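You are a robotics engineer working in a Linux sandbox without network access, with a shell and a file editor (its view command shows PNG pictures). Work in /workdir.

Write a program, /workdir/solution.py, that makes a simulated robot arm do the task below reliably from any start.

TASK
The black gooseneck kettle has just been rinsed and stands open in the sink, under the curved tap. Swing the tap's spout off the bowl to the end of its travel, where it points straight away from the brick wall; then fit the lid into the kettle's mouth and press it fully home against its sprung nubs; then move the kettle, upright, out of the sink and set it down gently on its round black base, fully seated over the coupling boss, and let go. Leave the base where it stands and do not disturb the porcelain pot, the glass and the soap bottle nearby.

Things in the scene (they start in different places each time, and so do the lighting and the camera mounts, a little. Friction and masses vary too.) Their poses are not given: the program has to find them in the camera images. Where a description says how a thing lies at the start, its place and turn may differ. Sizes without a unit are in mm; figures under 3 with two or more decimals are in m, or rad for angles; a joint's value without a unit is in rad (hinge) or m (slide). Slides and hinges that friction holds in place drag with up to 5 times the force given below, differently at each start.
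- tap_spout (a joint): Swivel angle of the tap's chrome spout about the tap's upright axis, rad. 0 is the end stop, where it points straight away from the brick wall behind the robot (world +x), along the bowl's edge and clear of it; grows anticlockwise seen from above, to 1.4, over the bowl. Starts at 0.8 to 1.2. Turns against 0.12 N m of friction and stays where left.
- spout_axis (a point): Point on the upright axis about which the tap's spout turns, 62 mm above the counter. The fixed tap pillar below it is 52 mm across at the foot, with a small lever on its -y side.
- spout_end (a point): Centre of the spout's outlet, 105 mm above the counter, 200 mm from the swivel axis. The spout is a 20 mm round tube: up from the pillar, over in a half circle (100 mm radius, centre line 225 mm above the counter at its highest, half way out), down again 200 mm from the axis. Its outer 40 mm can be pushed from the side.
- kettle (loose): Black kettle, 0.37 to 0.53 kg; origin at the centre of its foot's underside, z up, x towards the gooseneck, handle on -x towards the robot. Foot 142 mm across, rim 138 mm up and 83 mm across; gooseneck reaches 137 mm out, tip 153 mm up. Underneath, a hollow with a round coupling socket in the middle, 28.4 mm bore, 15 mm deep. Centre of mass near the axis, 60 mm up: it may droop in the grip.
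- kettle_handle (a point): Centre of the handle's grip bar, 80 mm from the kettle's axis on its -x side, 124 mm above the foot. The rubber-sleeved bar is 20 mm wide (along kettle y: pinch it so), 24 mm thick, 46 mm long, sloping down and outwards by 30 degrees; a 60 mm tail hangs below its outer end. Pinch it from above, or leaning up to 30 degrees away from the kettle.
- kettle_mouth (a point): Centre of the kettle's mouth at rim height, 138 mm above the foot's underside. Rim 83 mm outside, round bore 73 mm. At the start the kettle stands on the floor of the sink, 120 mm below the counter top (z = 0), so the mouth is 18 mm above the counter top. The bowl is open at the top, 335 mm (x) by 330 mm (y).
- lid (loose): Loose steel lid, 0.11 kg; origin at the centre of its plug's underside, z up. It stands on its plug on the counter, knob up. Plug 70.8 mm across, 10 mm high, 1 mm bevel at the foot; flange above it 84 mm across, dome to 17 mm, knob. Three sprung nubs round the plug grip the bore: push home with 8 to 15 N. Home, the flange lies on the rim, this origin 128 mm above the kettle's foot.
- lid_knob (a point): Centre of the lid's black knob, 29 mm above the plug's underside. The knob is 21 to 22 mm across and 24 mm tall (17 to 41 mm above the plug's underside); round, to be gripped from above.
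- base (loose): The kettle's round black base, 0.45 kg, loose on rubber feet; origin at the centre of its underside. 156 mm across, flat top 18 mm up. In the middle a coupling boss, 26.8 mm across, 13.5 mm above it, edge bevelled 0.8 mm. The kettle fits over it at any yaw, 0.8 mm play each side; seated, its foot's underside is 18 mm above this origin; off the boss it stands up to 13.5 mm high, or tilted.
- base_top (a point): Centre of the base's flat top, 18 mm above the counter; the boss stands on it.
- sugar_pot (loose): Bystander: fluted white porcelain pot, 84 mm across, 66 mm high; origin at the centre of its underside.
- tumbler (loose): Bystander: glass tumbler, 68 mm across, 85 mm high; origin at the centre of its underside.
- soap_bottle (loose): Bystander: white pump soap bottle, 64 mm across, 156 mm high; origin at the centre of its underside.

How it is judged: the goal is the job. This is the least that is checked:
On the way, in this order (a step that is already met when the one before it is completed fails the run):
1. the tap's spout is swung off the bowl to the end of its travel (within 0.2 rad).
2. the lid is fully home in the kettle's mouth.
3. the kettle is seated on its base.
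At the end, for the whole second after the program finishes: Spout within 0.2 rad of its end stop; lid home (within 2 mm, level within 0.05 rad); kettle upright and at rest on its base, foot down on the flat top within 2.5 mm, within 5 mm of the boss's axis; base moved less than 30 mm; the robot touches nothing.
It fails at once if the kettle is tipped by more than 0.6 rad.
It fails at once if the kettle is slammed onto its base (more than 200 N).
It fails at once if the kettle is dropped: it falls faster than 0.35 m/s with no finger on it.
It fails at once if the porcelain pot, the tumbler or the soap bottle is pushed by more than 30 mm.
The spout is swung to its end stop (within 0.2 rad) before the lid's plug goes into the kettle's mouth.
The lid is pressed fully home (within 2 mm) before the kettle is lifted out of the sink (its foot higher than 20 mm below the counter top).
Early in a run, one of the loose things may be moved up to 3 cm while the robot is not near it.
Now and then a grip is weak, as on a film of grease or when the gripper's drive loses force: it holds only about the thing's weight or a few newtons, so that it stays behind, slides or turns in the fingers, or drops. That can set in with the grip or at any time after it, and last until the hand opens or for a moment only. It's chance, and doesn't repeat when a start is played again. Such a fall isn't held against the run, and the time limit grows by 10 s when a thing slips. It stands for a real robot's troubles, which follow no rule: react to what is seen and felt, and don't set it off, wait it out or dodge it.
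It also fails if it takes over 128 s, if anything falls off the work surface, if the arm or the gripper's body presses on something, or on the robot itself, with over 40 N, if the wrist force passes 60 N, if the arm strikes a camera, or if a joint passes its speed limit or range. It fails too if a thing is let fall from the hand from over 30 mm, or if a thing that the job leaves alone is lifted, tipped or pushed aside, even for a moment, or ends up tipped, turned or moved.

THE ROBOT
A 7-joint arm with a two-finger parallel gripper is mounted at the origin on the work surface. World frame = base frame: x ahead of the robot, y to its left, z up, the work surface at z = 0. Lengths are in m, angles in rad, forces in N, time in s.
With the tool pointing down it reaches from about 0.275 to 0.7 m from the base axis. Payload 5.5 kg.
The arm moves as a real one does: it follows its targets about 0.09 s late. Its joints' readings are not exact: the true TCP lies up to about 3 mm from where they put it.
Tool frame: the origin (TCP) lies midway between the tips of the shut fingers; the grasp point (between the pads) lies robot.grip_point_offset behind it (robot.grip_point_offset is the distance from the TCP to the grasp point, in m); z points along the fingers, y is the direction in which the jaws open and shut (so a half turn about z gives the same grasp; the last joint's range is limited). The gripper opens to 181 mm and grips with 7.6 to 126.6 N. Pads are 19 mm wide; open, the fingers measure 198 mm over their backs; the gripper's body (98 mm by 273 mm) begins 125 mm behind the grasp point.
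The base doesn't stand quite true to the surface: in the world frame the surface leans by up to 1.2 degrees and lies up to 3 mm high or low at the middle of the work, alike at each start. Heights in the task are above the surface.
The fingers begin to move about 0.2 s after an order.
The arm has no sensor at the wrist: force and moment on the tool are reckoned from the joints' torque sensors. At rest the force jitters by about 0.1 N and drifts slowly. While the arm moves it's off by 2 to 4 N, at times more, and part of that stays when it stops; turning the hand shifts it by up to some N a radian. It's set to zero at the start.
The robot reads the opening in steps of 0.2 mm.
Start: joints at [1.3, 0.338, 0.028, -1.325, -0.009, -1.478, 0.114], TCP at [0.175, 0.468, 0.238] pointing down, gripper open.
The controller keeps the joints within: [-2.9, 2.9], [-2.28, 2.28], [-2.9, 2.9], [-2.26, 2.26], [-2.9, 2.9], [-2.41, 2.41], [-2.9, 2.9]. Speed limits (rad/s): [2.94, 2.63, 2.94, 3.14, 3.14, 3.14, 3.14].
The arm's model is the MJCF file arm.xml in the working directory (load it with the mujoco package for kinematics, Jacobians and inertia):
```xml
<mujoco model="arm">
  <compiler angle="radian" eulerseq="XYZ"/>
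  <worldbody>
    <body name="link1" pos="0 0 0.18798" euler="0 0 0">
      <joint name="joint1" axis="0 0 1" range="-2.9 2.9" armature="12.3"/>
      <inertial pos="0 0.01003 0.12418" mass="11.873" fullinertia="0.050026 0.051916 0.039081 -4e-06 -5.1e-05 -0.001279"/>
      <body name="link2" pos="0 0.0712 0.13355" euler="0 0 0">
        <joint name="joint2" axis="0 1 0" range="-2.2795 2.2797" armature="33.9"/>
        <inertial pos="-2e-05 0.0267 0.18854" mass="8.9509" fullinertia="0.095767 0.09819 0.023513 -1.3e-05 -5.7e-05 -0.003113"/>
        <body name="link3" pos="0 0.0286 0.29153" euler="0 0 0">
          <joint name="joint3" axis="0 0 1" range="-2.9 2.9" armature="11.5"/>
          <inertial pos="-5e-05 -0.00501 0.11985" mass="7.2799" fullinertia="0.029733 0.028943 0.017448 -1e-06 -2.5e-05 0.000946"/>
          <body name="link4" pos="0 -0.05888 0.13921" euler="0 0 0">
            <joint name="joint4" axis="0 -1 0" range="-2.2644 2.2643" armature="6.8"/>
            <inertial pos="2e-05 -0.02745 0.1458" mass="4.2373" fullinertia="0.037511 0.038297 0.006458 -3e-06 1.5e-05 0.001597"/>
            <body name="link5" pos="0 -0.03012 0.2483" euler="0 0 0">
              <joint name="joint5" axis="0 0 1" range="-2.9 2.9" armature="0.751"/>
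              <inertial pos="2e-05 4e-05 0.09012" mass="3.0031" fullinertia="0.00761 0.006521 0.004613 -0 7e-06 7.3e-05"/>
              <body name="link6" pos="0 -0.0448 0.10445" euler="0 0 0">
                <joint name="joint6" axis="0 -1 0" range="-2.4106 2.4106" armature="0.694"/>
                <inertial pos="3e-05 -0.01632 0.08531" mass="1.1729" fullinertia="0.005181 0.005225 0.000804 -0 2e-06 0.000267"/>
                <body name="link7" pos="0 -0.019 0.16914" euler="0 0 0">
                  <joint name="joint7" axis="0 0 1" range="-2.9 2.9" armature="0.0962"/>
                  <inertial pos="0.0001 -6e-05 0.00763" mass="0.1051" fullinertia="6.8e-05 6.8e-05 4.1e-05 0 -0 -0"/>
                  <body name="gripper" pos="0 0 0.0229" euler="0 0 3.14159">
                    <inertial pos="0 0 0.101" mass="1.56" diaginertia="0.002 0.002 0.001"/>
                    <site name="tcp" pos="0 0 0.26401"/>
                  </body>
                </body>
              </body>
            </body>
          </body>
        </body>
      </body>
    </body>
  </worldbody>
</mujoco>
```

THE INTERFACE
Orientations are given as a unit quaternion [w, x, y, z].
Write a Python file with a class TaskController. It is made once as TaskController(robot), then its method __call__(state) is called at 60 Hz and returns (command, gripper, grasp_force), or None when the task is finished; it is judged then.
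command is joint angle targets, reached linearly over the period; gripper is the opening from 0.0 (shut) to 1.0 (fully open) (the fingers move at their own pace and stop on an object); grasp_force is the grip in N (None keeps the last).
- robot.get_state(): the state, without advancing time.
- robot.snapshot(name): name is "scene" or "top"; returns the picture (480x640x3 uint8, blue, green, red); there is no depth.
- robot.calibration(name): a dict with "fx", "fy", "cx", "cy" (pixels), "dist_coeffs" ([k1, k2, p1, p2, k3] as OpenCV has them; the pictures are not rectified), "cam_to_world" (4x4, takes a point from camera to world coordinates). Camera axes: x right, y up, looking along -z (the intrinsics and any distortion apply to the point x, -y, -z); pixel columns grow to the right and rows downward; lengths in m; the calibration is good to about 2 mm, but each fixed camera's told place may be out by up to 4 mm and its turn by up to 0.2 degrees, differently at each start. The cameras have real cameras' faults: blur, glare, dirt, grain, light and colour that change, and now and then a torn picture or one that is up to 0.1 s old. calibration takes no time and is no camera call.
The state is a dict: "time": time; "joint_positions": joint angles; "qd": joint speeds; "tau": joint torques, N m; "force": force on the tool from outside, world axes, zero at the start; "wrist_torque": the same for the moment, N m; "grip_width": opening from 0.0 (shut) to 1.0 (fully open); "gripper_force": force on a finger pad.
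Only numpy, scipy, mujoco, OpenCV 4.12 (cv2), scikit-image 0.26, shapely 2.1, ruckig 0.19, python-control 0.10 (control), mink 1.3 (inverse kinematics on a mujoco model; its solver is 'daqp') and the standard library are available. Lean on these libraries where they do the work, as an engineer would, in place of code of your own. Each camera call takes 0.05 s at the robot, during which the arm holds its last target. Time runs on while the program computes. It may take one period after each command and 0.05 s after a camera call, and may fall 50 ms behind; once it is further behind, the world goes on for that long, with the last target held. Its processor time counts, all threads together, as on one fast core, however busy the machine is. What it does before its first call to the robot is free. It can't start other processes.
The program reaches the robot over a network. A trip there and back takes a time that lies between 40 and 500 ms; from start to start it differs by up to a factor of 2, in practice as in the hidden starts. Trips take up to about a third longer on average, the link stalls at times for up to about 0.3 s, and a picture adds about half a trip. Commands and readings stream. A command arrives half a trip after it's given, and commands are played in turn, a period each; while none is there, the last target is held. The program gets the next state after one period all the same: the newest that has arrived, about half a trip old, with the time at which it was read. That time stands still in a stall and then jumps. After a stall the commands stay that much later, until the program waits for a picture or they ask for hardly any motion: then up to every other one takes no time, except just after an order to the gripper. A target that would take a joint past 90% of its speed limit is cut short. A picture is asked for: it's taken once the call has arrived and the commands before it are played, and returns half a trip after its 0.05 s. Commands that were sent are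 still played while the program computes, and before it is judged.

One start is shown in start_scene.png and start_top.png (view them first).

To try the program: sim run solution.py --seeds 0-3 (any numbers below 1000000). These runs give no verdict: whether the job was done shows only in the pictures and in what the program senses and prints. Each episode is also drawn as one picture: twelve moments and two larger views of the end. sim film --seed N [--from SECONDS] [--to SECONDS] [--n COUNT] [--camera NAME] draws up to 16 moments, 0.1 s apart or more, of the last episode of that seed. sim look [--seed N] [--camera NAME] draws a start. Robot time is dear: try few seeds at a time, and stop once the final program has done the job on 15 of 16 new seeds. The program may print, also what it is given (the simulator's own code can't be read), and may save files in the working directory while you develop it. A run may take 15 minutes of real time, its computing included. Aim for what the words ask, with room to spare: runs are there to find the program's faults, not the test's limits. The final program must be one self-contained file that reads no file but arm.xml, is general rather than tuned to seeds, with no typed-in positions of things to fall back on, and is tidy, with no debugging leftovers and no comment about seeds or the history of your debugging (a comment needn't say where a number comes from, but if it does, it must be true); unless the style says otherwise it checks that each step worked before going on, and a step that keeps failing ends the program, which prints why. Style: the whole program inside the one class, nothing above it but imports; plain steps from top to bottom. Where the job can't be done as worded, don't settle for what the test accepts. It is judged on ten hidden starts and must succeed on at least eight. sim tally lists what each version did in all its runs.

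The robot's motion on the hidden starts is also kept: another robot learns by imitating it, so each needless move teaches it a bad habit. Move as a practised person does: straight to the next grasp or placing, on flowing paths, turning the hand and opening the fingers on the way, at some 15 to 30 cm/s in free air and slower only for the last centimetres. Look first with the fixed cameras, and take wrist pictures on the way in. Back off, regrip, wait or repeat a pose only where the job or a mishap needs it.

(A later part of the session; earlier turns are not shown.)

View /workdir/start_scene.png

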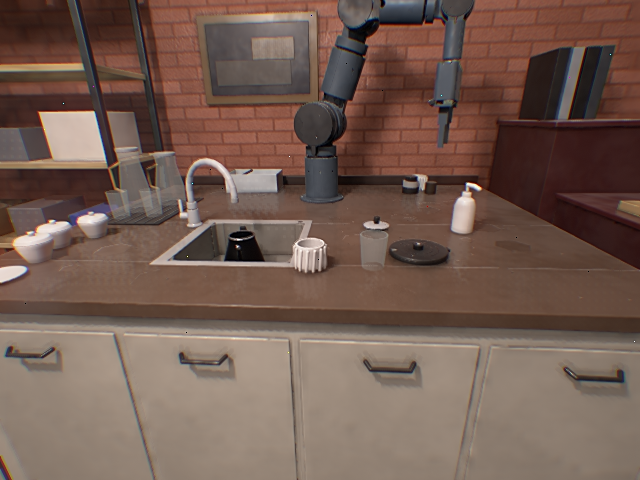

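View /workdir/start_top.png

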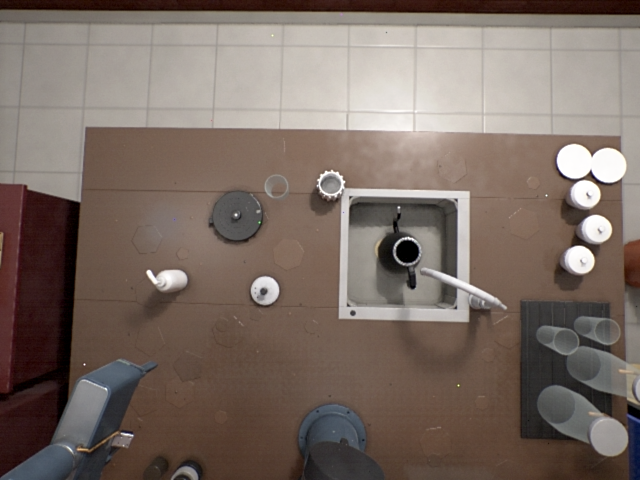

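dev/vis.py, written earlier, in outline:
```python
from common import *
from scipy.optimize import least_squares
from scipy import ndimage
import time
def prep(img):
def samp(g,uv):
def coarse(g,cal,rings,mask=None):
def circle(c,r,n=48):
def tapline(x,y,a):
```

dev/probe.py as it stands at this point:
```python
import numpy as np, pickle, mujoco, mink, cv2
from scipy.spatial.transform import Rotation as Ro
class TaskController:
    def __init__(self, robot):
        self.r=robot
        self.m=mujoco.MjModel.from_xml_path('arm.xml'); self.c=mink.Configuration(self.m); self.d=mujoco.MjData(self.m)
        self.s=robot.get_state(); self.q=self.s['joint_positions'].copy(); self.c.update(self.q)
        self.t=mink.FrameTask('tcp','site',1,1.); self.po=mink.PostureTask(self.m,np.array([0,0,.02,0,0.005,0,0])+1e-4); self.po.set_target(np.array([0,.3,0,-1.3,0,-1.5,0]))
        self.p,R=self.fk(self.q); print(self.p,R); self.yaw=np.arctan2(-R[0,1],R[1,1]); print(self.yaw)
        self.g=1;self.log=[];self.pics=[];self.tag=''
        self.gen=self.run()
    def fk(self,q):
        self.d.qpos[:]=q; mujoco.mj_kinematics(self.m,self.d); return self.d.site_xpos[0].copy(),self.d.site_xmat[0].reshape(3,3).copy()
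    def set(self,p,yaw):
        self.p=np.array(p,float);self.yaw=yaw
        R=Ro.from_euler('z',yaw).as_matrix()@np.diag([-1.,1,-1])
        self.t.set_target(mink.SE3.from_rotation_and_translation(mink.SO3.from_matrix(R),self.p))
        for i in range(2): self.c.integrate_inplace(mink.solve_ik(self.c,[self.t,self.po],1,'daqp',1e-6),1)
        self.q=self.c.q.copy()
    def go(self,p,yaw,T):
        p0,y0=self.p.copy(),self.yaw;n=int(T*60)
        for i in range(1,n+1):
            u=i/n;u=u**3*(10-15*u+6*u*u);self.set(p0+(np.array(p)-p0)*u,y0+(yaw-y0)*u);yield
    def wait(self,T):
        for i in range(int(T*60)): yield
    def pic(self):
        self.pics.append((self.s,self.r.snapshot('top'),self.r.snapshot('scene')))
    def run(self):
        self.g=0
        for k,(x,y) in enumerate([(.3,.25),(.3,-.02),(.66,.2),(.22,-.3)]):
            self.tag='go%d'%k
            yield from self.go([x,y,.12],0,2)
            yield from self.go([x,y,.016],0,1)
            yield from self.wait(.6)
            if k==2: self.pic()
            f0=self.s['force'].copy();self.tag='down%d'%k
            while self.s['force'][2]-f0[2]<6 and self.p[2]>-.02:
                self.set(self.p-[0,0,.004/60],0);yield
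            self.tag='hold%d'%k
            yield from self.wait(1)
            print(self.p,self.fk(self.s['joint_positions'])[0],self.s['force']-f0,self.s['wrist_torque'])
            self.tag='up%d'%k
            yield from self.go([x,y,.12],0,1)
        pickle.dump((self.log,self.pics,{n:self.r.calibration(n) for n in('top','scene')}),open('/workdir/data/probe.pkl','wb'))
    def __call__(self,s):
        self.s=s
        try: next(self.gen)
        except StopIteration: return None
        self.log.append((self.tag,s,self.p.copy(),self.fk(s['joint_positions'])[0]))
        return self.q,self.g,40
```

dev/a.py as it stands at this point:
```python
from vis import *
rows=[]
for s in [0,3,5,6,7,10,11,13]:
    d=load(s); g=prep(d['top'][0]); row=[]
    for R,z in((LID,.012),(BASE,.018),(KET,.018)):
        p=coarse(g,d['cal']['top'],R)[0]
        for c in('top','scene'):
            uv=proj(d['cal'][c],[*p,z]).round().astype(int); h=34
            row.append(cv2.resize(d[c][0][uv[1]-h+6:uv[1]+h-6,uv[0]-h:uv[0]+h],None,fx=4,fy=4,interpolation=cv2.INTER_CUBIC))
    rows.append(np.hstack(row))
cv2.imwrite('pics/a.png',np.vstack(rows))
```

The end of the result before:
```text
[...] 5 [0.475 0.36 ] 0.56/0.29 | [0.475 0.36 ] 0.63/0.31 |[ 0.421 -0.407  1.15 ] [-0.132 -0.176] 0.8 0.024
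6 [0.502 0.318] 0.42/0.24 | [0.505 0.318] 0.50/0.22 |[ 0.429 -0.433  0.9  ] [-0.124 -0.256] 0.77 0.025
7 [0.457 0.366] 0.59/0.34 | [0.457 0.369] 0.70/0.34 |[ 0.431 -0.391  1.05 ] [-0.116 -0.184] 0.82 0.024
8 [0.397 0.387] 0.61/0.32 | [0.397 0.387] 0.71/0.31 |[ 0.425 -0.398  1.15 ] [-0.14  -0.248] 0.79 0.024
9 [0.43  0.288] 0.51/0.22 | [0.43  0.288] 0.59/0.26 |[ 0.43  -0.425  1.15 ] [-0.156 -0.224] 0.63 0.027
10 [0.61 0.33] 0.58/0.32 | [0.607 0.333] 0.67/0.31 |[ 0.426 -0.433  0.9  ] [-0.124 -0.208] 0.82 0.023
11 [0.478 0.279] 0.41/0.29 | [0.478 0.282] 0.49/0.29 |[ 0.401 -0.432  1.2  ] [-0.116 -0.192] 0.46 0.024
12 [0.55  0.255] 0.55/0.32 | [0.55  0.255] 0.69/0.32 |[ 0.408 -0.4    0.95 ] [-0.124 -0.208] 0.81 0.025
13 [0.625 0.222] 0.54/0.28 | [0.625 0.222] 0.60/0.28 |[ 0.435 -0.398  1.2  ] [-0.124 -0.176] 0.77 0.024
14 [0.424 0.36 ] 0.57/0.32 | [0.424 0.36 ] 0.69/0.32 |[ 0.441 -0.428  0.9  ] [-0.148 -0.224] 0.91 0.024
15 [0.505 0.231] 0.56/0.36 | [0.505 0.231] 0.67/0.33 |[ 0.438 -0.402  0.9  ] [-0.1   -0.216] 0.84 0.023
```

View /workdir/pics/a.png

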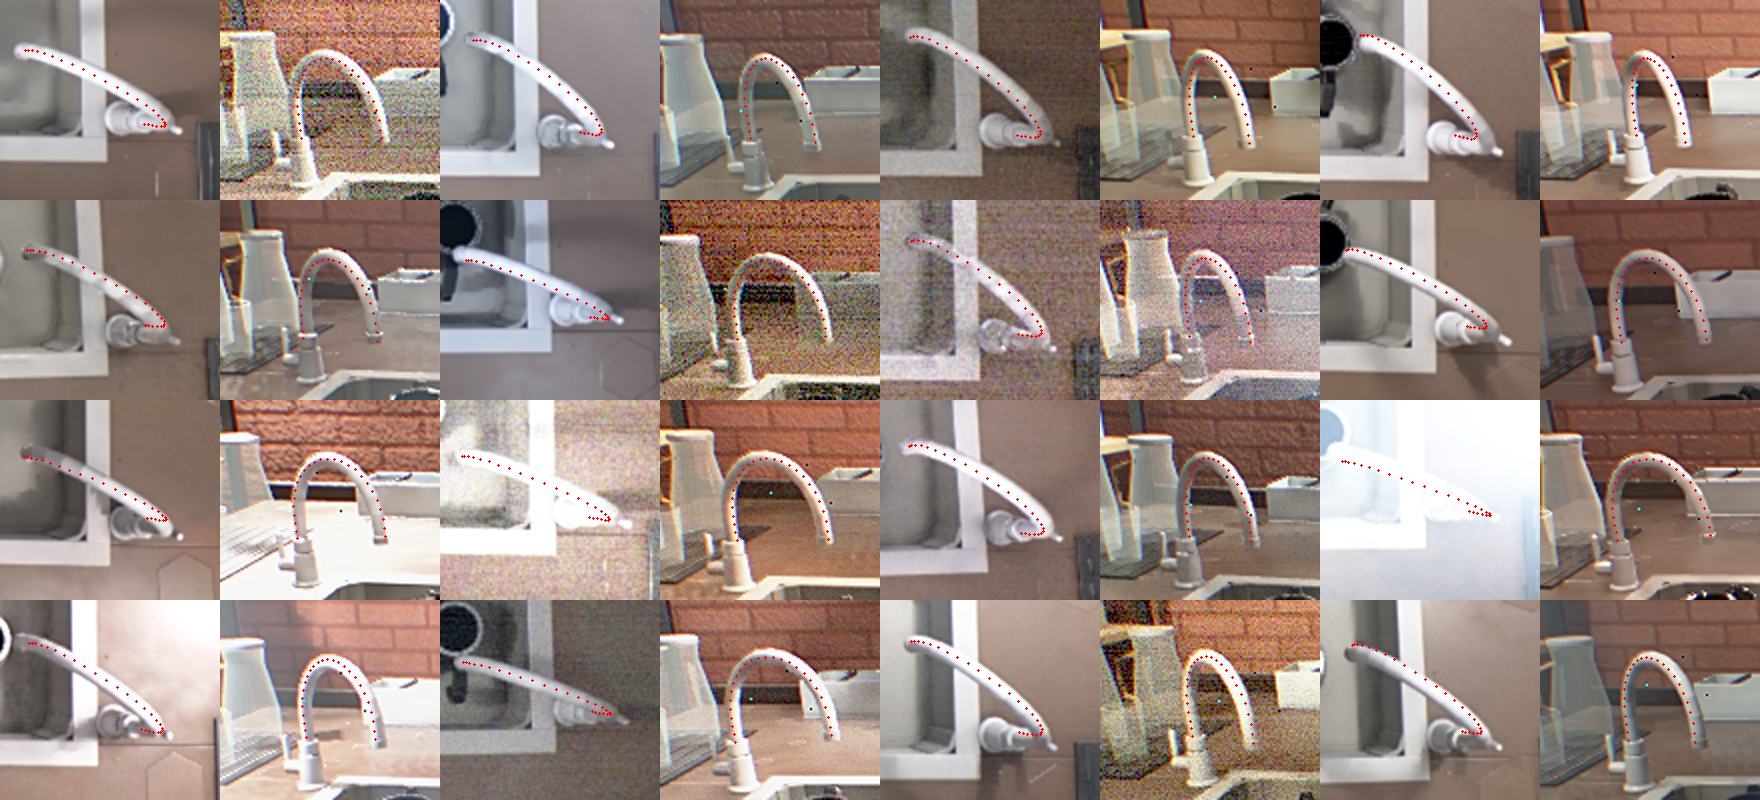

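```bash
cd /workdir; cat > dev/fine.py <<'E'
from vis import *
def fit(curves,x0,reach=(3.,1.5)):
    """curves: list of (img,cal,fn(x)->Nx3, closed, kind, halfwidth)"""
    x=np.array(x0,float)
    for R in reach:
        obs=[]
        for g,cal,fn,kind,hw in curves:
            P=fn(x);uv=proj(cal,P);t=np.gradient(uv,axis=0);n=np.stack([t[:,1],-t[:,0]],1);n/=np.linalg.norm(n,axis=1)[:,None]
            if kind!='ridge': n*=np.sign(((uv-uv.mean(0))*n).sum(1))[:,None]
            o=np.arange(-R,R+.01,.125)
            f=lambda d: ndimage.gaussian_filter1d(samp(g,uv[:,None]+n[:,None]*(o+d)[None,:,None]),.7,axis=0)
            if kind=='ridge': e=f(0)-.5*(f(-hw)+f(hw))
            elif kind=='tube': e=f(-hw+.5)-f(-hw-.5)+f(hw-.5)-f(hw+.5)
            else: e=kind*(f(.5)-f(-.5))
            i=e.argmax(1);s=e.max(1);ok=(i>0)&(i<len(o)-1)&(s>0)
            w=ok*np.sqrt(np.clip(s/np.percentile(s,70),0,1))
            obs.append((cal,fn,uv+n*o[i][:,None],n,w))
        res=lambda x: np.concatenate([w*((proj(cal,fn(x))-m)*n).sum(1) for cal,fn,m,n,w in obs])
        r=least_squares(res,x,loss='cauchy',f_scale=.3,x_scale='jac',max_nfev=15);x=r.x
    return x,np.mean((np.abs(r.fun)<.4)&(r.fun!=0))
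if __name__=='__main__':
  Z=[]
  for s in range(16):
    d=load(s); cal=d['cal'];out=[]
    for j in range(2):
      G={c:prep(d[c][j]) for c in('top','scene')};g=G['top']
      k=coarse(g['grey'],cal['top'],KET)[0];l=coarse(g['grey'],cal['top'],LID)[0];b=coarse(g['warm'],cal['top'],BASE,k)[0];tp=tapcoarse(G,cal,k)[0]
      t=time.time()
      K,qk=fit([(G[c]['grey'],cal[c],lambda x:circle(x[:3],x[3]),'ridge',1.8) for c in G],[*k,.018,.039])
      L,ql=fit([(G[c]['blue'],cal[c],lambda x:circle(x[:3],x[3]),-1,0) for c in G],[*l,.012,.042])
      B,qb=fit([(G[c]['warm'],cal[c],lambda x:circle(x[:3],x[3]),1,0) for c in G],[*b,.009,.078])
      T,qt=fit([(G[c]['blue'],cal[c],lambda x:tapline(x[0],x[1],x[3])+[0,0,x[2]],'tube',h) for c,h in(('top',3.8),('scene',2.9))],[*tp[:2],0,tp[2]])
      print(s,*['%s %.2f'%((v*1000).round(1),q) for v,q in((K,qk),(L,ql),(B,qb),(T,qt))],round(time.time()-t,2))
      Z.append([K[:3]-[0,0,.018],L[:3]-[0,0,.012],B[:3]-[0,0,.009],T[:3]])
  print(np.median(Z,0)*1000)
E
python dev/fine.py
```

```text
0 [ 534.  -195.3   18.5   38. ] 0.78 [618.3  69.6  15.9  42. ] 0.62 [490.7 389.7   4.7  79. ] 0.41 [ 422.3 -435.3    5.  1074.7] 0.88 0.06
0 [ 533.9 -195.4   18.6   38. ] 0.86 [618.2  69.6  15.4  41.9] 0.65 [491.4 388.1   5.9  79.2] 0.41 [ 422.2 -435.6    4.2 1074.8] 0.81 0.05
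1 [ 580.7 -196.1   11.8   38.3] 0.76 [582.4 135.8   4.5  42.3] 0.75 [421.8 298.4   7.7  77.9] 0.56 [ 419.2 -396.6   -1.7  880. ] 0.67 0.05
1 [ 580.8 -196.1   11.8   38.3] 0.73 [582.4 135.9   4.4  42.2] 0.75 [421.6 298.5   7.6  77.8] 0.60 [ 419.6 -396.5   -1.7  881.1] 0.65 0.05
2 [ 528.6 -211.4   19.4   38.5] 0.94 [545.4  84.7  12.7  42.2] 0.84 [499.7 282.8   4.9  79.4] 0.49 [ 414.3 -429.9    4.7  845.1] 0.67 0.05
2 [ 528.6 -211.4   19.4   38.5] 0.96 [545.6  84.9  11.   42.4] 0.77 [499.6 282.7   5.   79.3] 0.46 [ 415.  -429.4    5.   846.6] 0.73 0.04
3 [ 549.2 -263.8   16.5   38.3] 0.64 [573.3   1.4   9.7  42.7] 0.84 [468.8 310.2   9.8  79. ] 0.50 [ 414.1 -433.3    2.5  818.5] 0.63 0.07
3 [ 549.2 -263.8   16.3   38.4] 0.68 [573.1   1.    9.5  42.4] 0.72 [468.9 310.1   9.8  78.8] 0.49 [ 413.6 -435.6    2.4  829.9] 0.67 0.07
4 [ 545.1 -197.2   21.3   38.3] 0.79 [515.7  43.1  15.1  41.8] 0.88 [536.9 313.5   4.7  79.1] 0.51 [ 429.9 -417.4    7.4  933.7] 0.77 0.05
4 [ 545.1 -197.1   21.2   38.2] 0.78 [515.7  43.2  15.3  41.8] 0.93 [537.  313.4   4.6  79. ] 0.53 [ 429.8 -417.4    7.3  932.5] 0.75 0.05
5 [ 553.5 -229.9   17.9   37.8] 0.66 [463.3 138.3  10.3  42.4] 0.77 [474.8 360.6  12.7  79.1] 0.48 [ 427.6 -403.1    3.5 1149.2] 0.71 0.06
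5 [ 553.4 -229.6   18.1   37.9] 0.57 [463.2 138.5  10.4  43.1] 0.77 [474.6 363.2   2.7  79.6] 0.41 [ 426.3 -403.9    4.  1144.3] 0.73 0.06
6 [ 551.6 -177.3   17.6   40.1] 0.61 [495.8  84.7  11.1  42.2] 0.78 [504.2 319.2   2.6  78.5] 0.46 [ 419.5 -431.7    2.9  845.7] 0.77 0.06
6 [ 551.2 -177.5   17.5   40. ] 0.54 [495.8  84.8  10.1  42.1] 0.74 [506.3 319.5   3.1  77.2] 0.53 [ 419.6 -431.5    2.9  845.4] 0.75 0.06
7 [ 546.  -203.4   18.4   38.6] 0.81 [458.4 193.9  10.7  42.3] 0.71 [455.8 370.    1.8  78.6] 0.54 [ 427.9 -395.4    4.3 1063.7] 0.69 0.05
7 [ 545.9 -203.4   18.3   38.6] 0.81 [458.5 193.9  10.6  42.3] 0.69 [455.8 370.    1.8  78.6] 0.51 [ 427.4 -395.     4.3 1060.2] 0.62 0.06
8 [ 566.1 -150.6   13.2   38.8] 0.96 [495.8 131.4   3.8  42.5] 0.77 [396.2 388.5   5.8  79.9] 0.52 [ 413.6 -394.4    2.4 1052.7] 0.75 0.05
8 [ 566.2 -150.7   13.2   38.8] 0.99 [495.8 131.3   3.7  42.5] 0.75 [396.3 388.6   5.9  79.8] 0.49 [ 413.5 -394.4    2.3 1053.2] 0.75 0.05
9 [ 586.3 -199.6   17.9   38.1] 0.84 [512.7 148.1  11.5  43.8] 0.80 [429.8 290.1   3.5  79.1] 0.47 [ 433.2 -430.     2.8 1171.7] 0.71 0.05
9 [ 586.3 -199.6   17.8   37.9] 0.83 [512.8 148.1  11.7  44.1] 0.82 [430.1 286.7   5.1  80. ] 0.39 [ 422.8 -433.     1.3 1160.5] 0.54 0.05
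10 [ 547.9 -223.4   14.4   37.9] 0.74 [528.1  26.9   9.1  42.2] 0.90 [608.7 331.7  11.1  77.8] 0.45 [ 430.7 -435.7    1.2  936. ] 0.85 0.05
10 [ 547.8 -223.5   14.5   38. ] 0.71 [528.1  26.9   9.1  42.1] 0.90 [608.8 331.5  11.4  77.7] 0.46 [ 430.8 -436.     1.3  937.1] 0.83 0.05
11 [ 515.3 -240.5   14.9   38. ] 0.56 [557.   85.7   7.8  43.6] 0.71 [478.  281.   10.2  78.9] 0.51 [ 403.  -427.5    2.3 1146.2] 0.62 0.06
11 [ 515.4 -241.    15.5   39.1] 0.60 [557.4  85.8   7.8  42.4] 0.72 [478.2 280.8  10.2  78.8] 0.46 [ 402.1 -427.9    2.2 1147.4] 0.73 0.06
12 [ 531.5 -193.6   12.8   38.3] 0.80 [352.3 236.6   4.4  42.7] 0.66 [549.  255.9   7.1  79. ] 0.58 [ 406.6 -398.2   -1.   936.2] 0.69 0.05
12 [ 531.5 -193.8   12.8   38.4] 0.78 [352.3 236.8   4.6  42.5] 0.65 [549.1 255.8   7.2  79. ] 0.57 [ 407.6 -397.7   -1.4  941.8] 0.65 0.05
13 [ 557.9 -222.6   19.1   38.3] 0.92 [486.9 136.    8.9  42.3] 0.73 [626.8 222.9  11.7  79.6] 0.53 [ 436.2 -394.2    4.  1201.6] 0.71 0.05
13 [ 557.9 -222.5   19.2   38.3] 0.93 [487.  136.1   9.   42.2] 0.73 [626.4 223.1  11.8  79.5] 0.54 [ 434.8 -392.7    4.  1188.3] 0.63 0.06
14 [ 588.2 -202.5   15.7   38.2] 0.79 [632.8 168.9   9.7  43.1] 0.84 [425.1 359.4  13.1  78.6] 0.52 [ 431.3 -429.     1.   856.3] 0.77 0.05
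14 [ 588.4 -202.5   16.2   38.5] 0.88 [632.5 169.4   8.9  42.2] 0.68 [424.9 359.6  12.8  78.8] 0.49 [ 4.305e+02 -4.303e+02  1.000e-01  8.569e+02] 0.73 0.05
15 [ 538.2 -185.4   14.9   38.2] 0.71 [452.7  57.1   7.2  42.5] 0.83 [503.7 230.9   8.9  80.3] 0.47 [ 4.318e+02 -3.989e+02  1.000e-01  8.878e+02] 0.65 0.06
15 [ 538.2 -185.4   15.    38.3] 0.70 [452.6  57.1   7.2  42.4] 0.83 [503.8 230.5   9.1  80. ] 0.50 [ 431.6 -399.1    0.   888.7] 0.62 0.06
[[ 548.5686641  -201.02562138   -0.96479126]
 [ 514.24707834  108.53749611   -2.42040098]
 [ 484.43757252  311.80888799   -1.88225025]
 [ 422.52486631 -422.48403131    2.48957989]]
```

```bash
cd /workdir; python - <<'E'
s=open('dev/probe.py').read()
s=s.replace("np.diag([-1.,1,-1])","np.diag([1.,-1,-1])").replace("np.arctan2(-R[0,1],R[1,1])","np.arctan2(R[1,0],R[0,0])")
s=s.replace("[(.3,.25),(.3,-.02),(.66,.2),(.22,-.3)]","[(.3,.25),(.64,.26),(.6,.04),(.27,-.27)]").replace("x,y,.016]","x,y,(.001,.004,.005,.007)[k]]").replace(".004/60",".001/60").replace("<6 and","<5 and")
s=s.replace("            self.tag='up%d'%k","            pickle.dump((self.log,self.pics),open('/workdir/data/probe.pkl','wb'))\n            self.tag='up%d'%k").replace("[x,y,.12]","[x,y,.13]")
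open('dev/probe.py','w').write(s)
E
sim run dev/probe.py --seeds 7; python -c "import matplotlib"
```

```text
seed 7: ran (55.64 s, 0.17 s of it while the program computed)
  peaks (forces smoothed over 0.04 s; joint_speed as a share of its limit): {'wrist_N': 20.86, 'joint_speed': 0.36}
  printed:
    [0.17495292 0.46807047 0.23804301] [[ 3.50167651e-01  9.36686951e-01 -4.14894504e-04]
     [ 9.36686462e-01 -3.50167893e-01 -9.58254329e-04]
     [-1.04286706e-03 -5.30763978e-05 -9.99999455e-01]]
    1.2130460430958063
    [ 0.3     0.25   -0.0034] [ 0.29976435  0.24976574 -0.00320056] [-3.67164397 -2.47548326 18.37199371] [-1.13067719  0.94652353 -0.17325945]
    [ 0.64        0.26       -0.00538333] [ 0.64020251  0.26019161 -0.0050363 ] [-0.16796626  0.60550214  6.60620828] [-0.28411866  0.14905166 -0.19491271]
    [ 0.6     0.04   -0.0043] [ 0.60046887  0.03974622 -0.00351269] [-2.5499165   1.02216413 13.25105175] [-0.14887609  1.03391516 -0.16931947]
    [ 0.27       -0.27       -0.00068333] [ 2.69804334e-01 -2.70579381e-01 -1.71868003e-04] [-2.56160166  4.23643763 18.63497236] [ 0.80426376  0.62820665 -0.12367577]
seed 7 drawn, picture: /workdir/pics/film_20_7.png
1 run
```

```bash
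cd /workdir; cat > dev/a.py <<'E'
import pickle,numpy as np,cv2,matplotlib; matplotlib.use('Agg'); import matplotlib.pyplot as P
log,pics=pickle.load(open('data/probe.pkl','rb'))
t=np.arange(len(log))/60;F=np.array([l[1]['force'] for l in log]);M=np.array([l[1]['wrist_torque'] for l in log]);c=np.array([l[2] for l in log]);m=np.array([l[3] for l in log]);ts=np.array([l[1]['time'] for l in log])
f,a=P.subplots(5,1,figsize=(17,13),sharex=True)
a[0].plot(t,F);a[1].plot(t,M);a[2].plot(t,c[:,2]*1e3,t,m[:,2]*1e3);a[2].set_ylim(-7,8);a[3].plot(t,(m-c)*1e3);a[3].set_ylim(-1.5,1.5);a[4].plot(t,t-ts)
for x in a:x.grid()
P.tight_layout();P.savefig('pics/a.png')
s,top,sc=pics[0];cv2.imwrite('pics/b.png',np.hstack([cv2.resize(top[100:400,100:400],None,fx=3,fy=3,interpolation=cv2.INTER_CUBIC),cv2.resize(sc[0:300,250:550],None,fx=3,fy=3,interpolation=cv2.INTER_CUBIC)]))
E
python dev/a.py
```

View /workdir/pics/a.png

View /workdir/pics/b.png

```text
Traceback (most recent call last):
  File "/workdir/dev/a.py", line 2, in <module>
    log,pics=pickle.load(open('data/probe.pkl','rb'))
    ^^^^^^^^
ValueError: too many values to unpack (expected 2)
```

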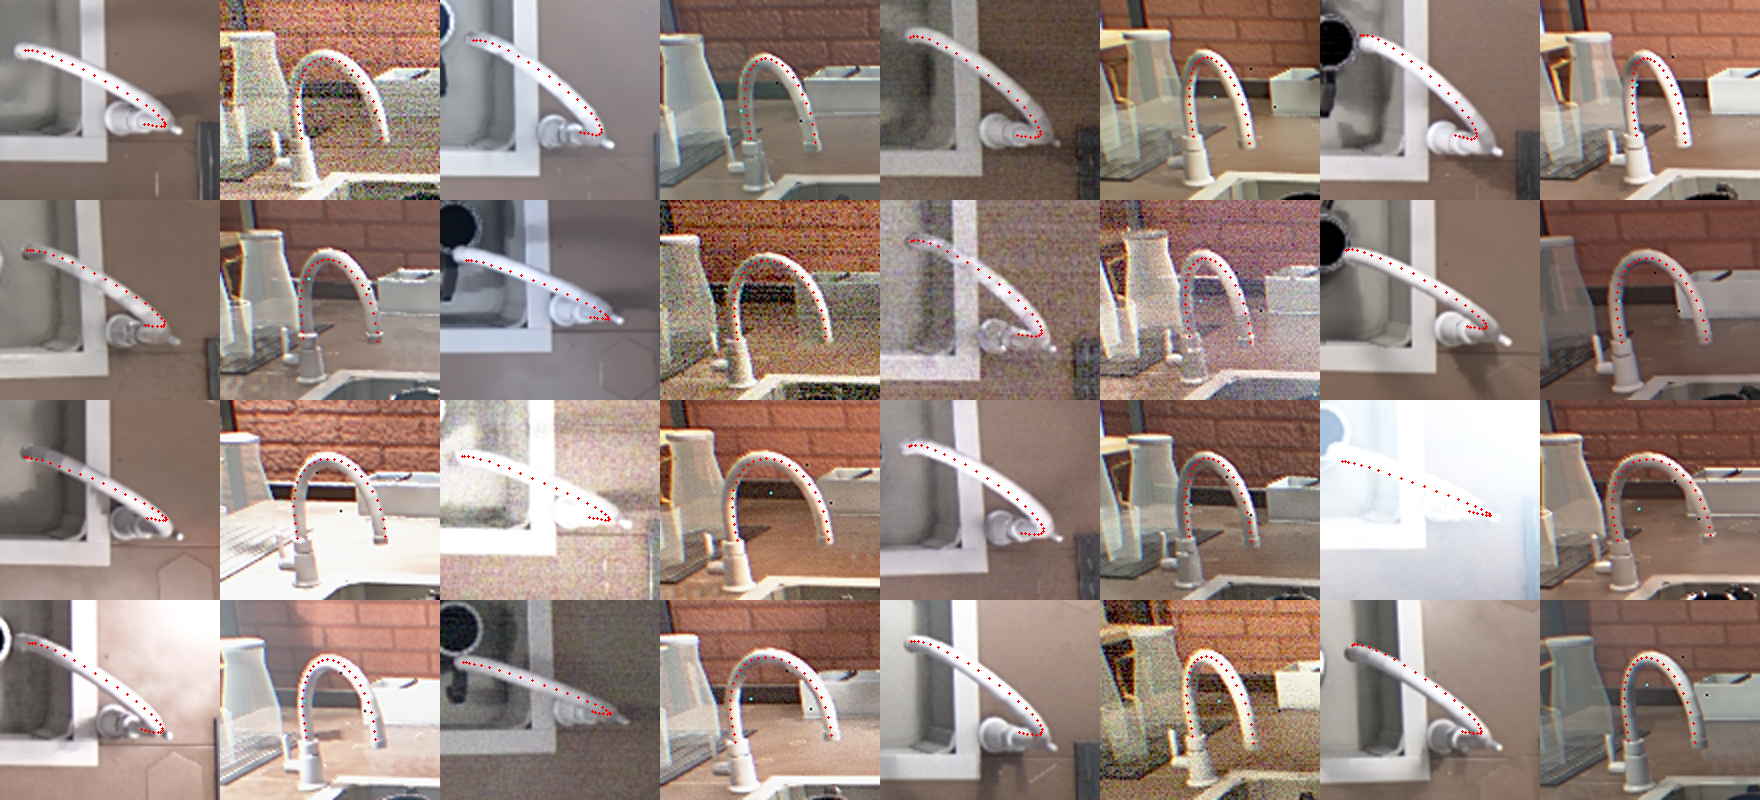

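```text
The path /workdir/pics/b.png does not exist. Please provide a valid path.
```

```bash
cd /workdir; sed -i 's/^log,pics=/log,pics,_=/' dev/a.py; python dev/a.py
```

View /workdir/pics/a.png

View /workdir/pics/b.png

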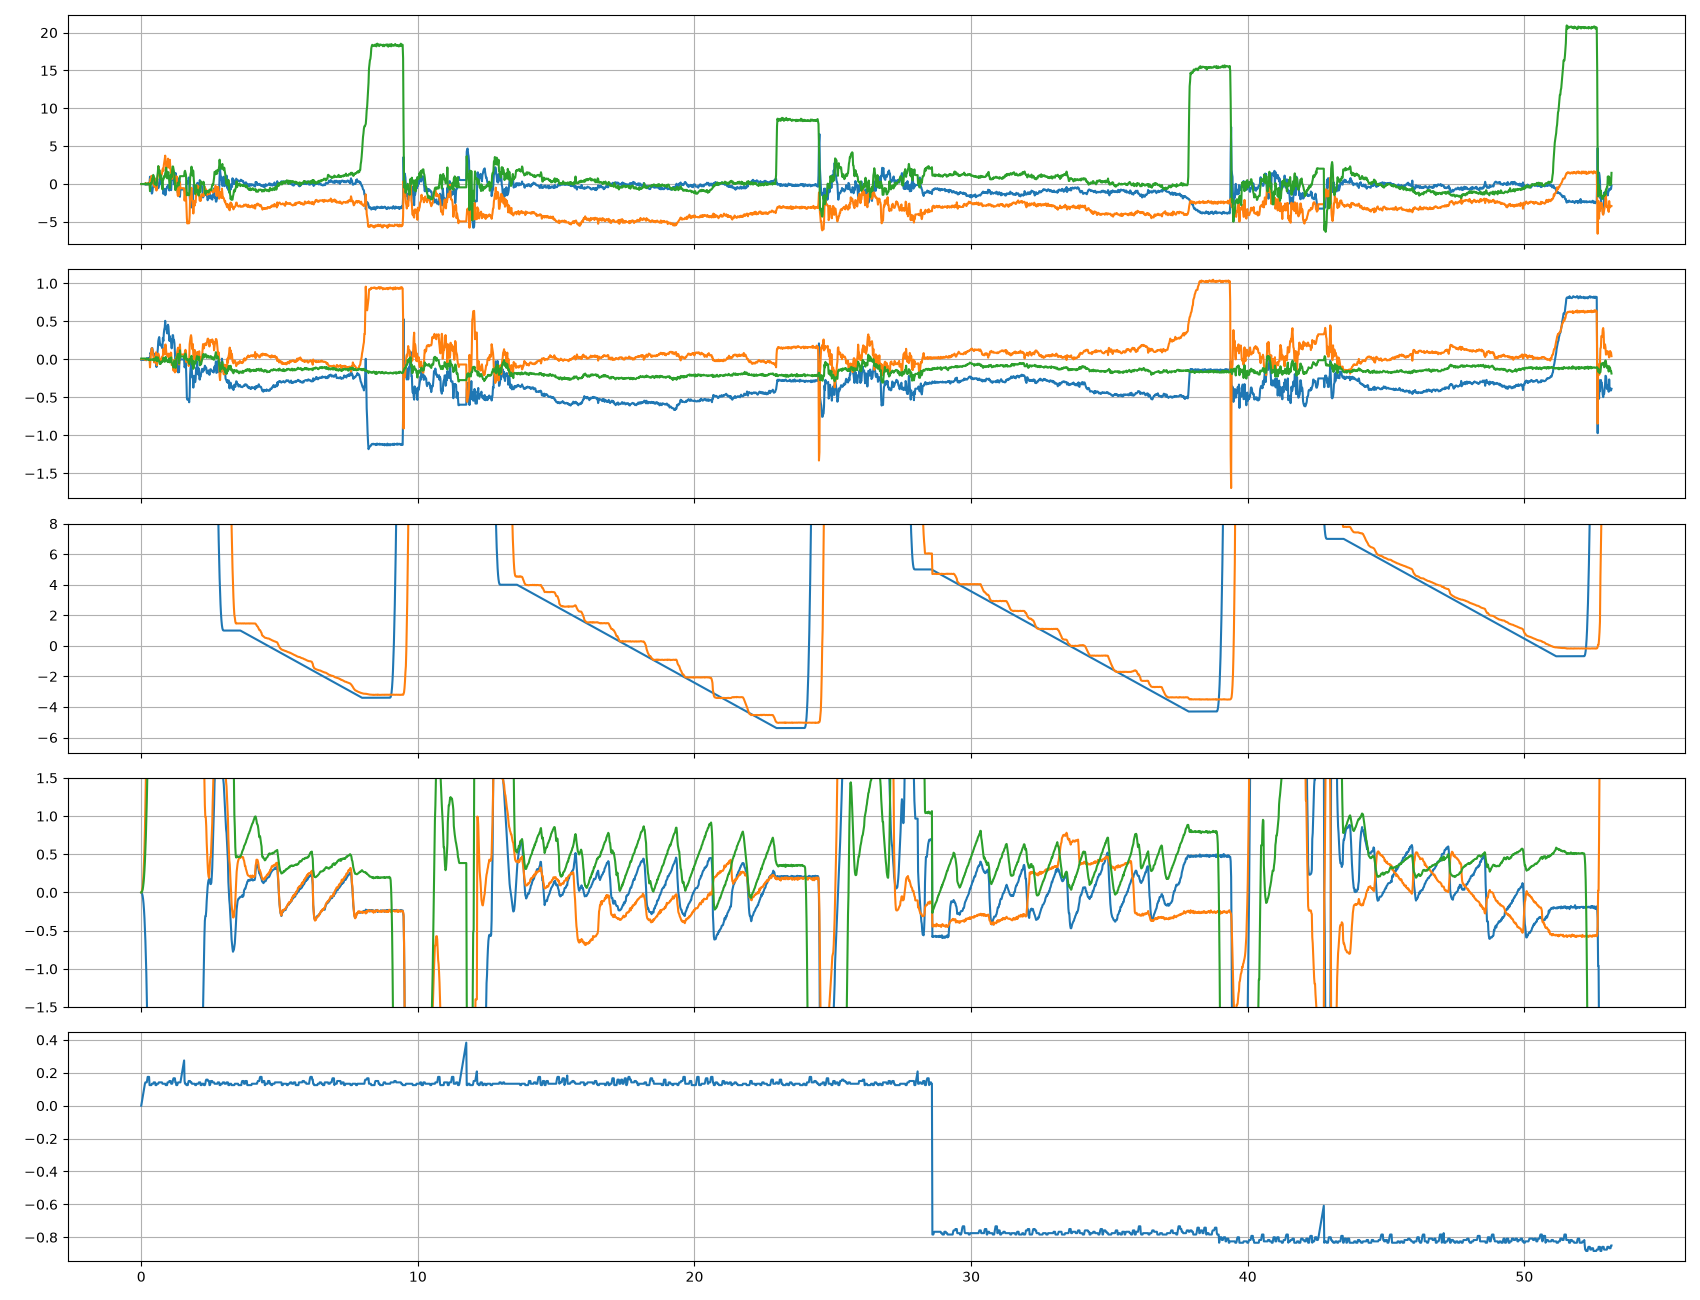

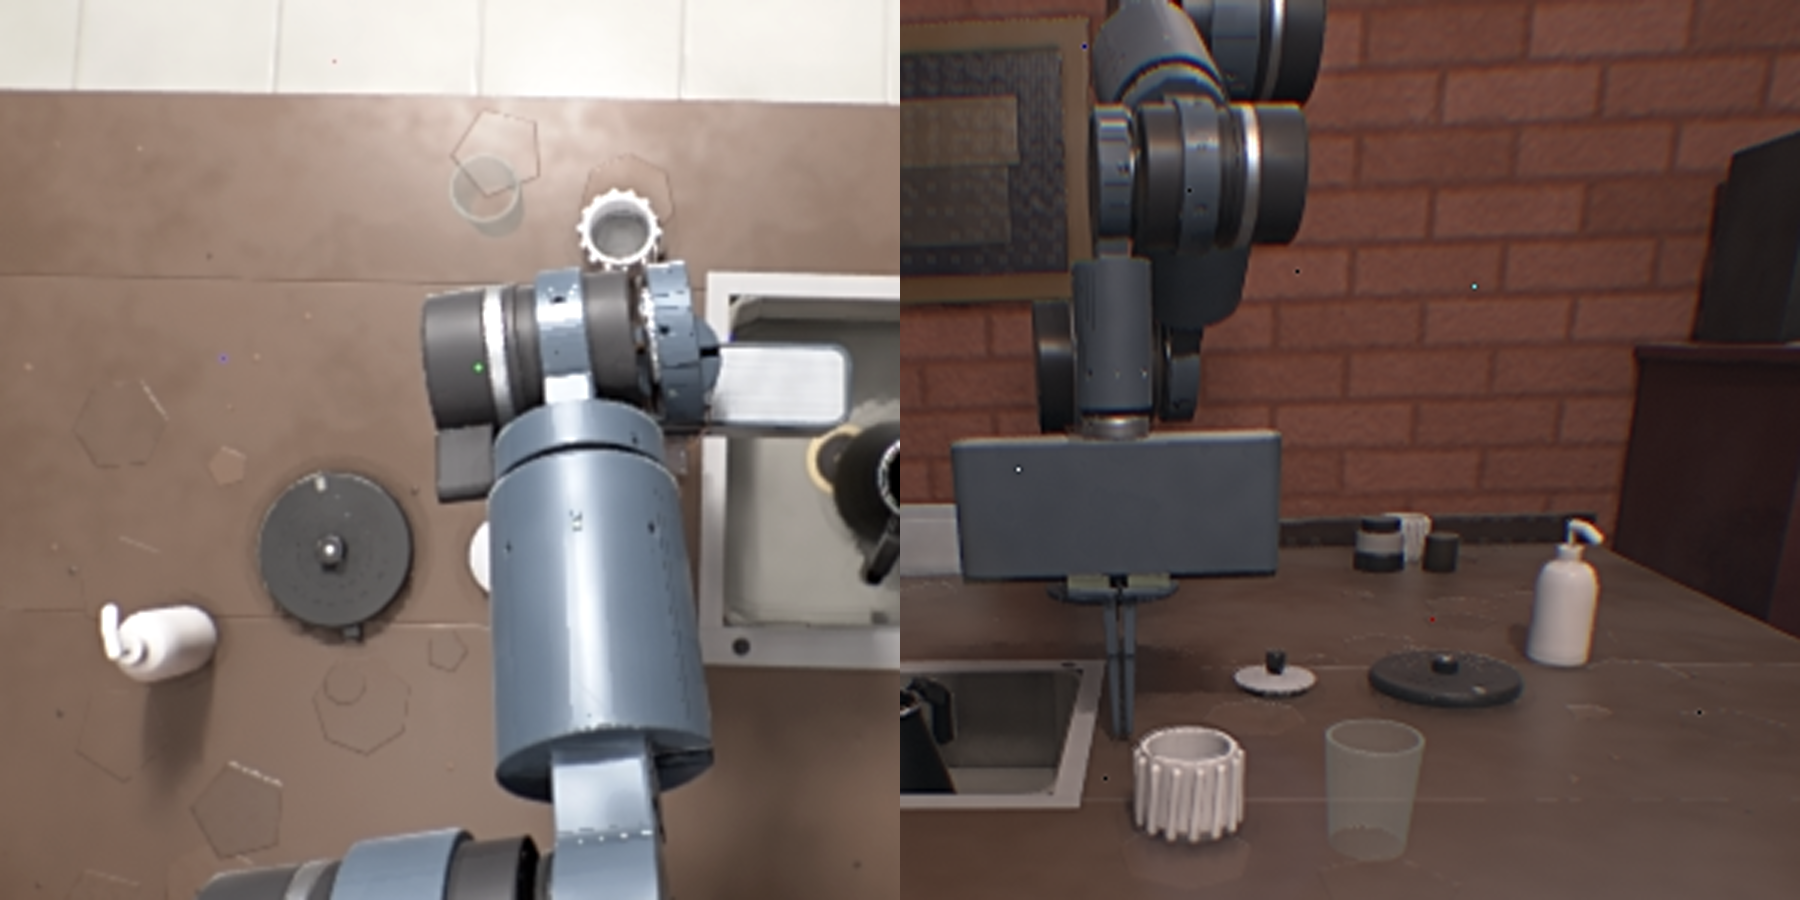

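```bash
cd /workdir; cat > dev/a.py <<'E'
from fine import *
rows=[]
for s in range(16):
    d=load(s); cal=d['cal']; G=prep(d['top'][0])
    k=coarse(G['grey'],cal['top'],KET)[0]
    K,qk=fit([(G['grey'],cal['top'],lambda x:circle([x[0],x[1],.016],x[2]),'ridge',1.8)],[*k,.039])
    rows.append(warp(d['top'][0],cal['top'],.016,K[0]-.13,K[0]+.15,K[1]-.07,K[1]+.09,.0007)[:400,:228])
cv2.imwrite('pics/a.png',np.vstack([np.hstack(rows[:8]),np.hstack(rows[8:])]))
E
python dev/a.py; sim film --seed 7 --from 22 --to 24 --n 2 --camera top
```

View /workdir/pics/a.png

```text
picture: /workdir/pics/part_0_7.png
```

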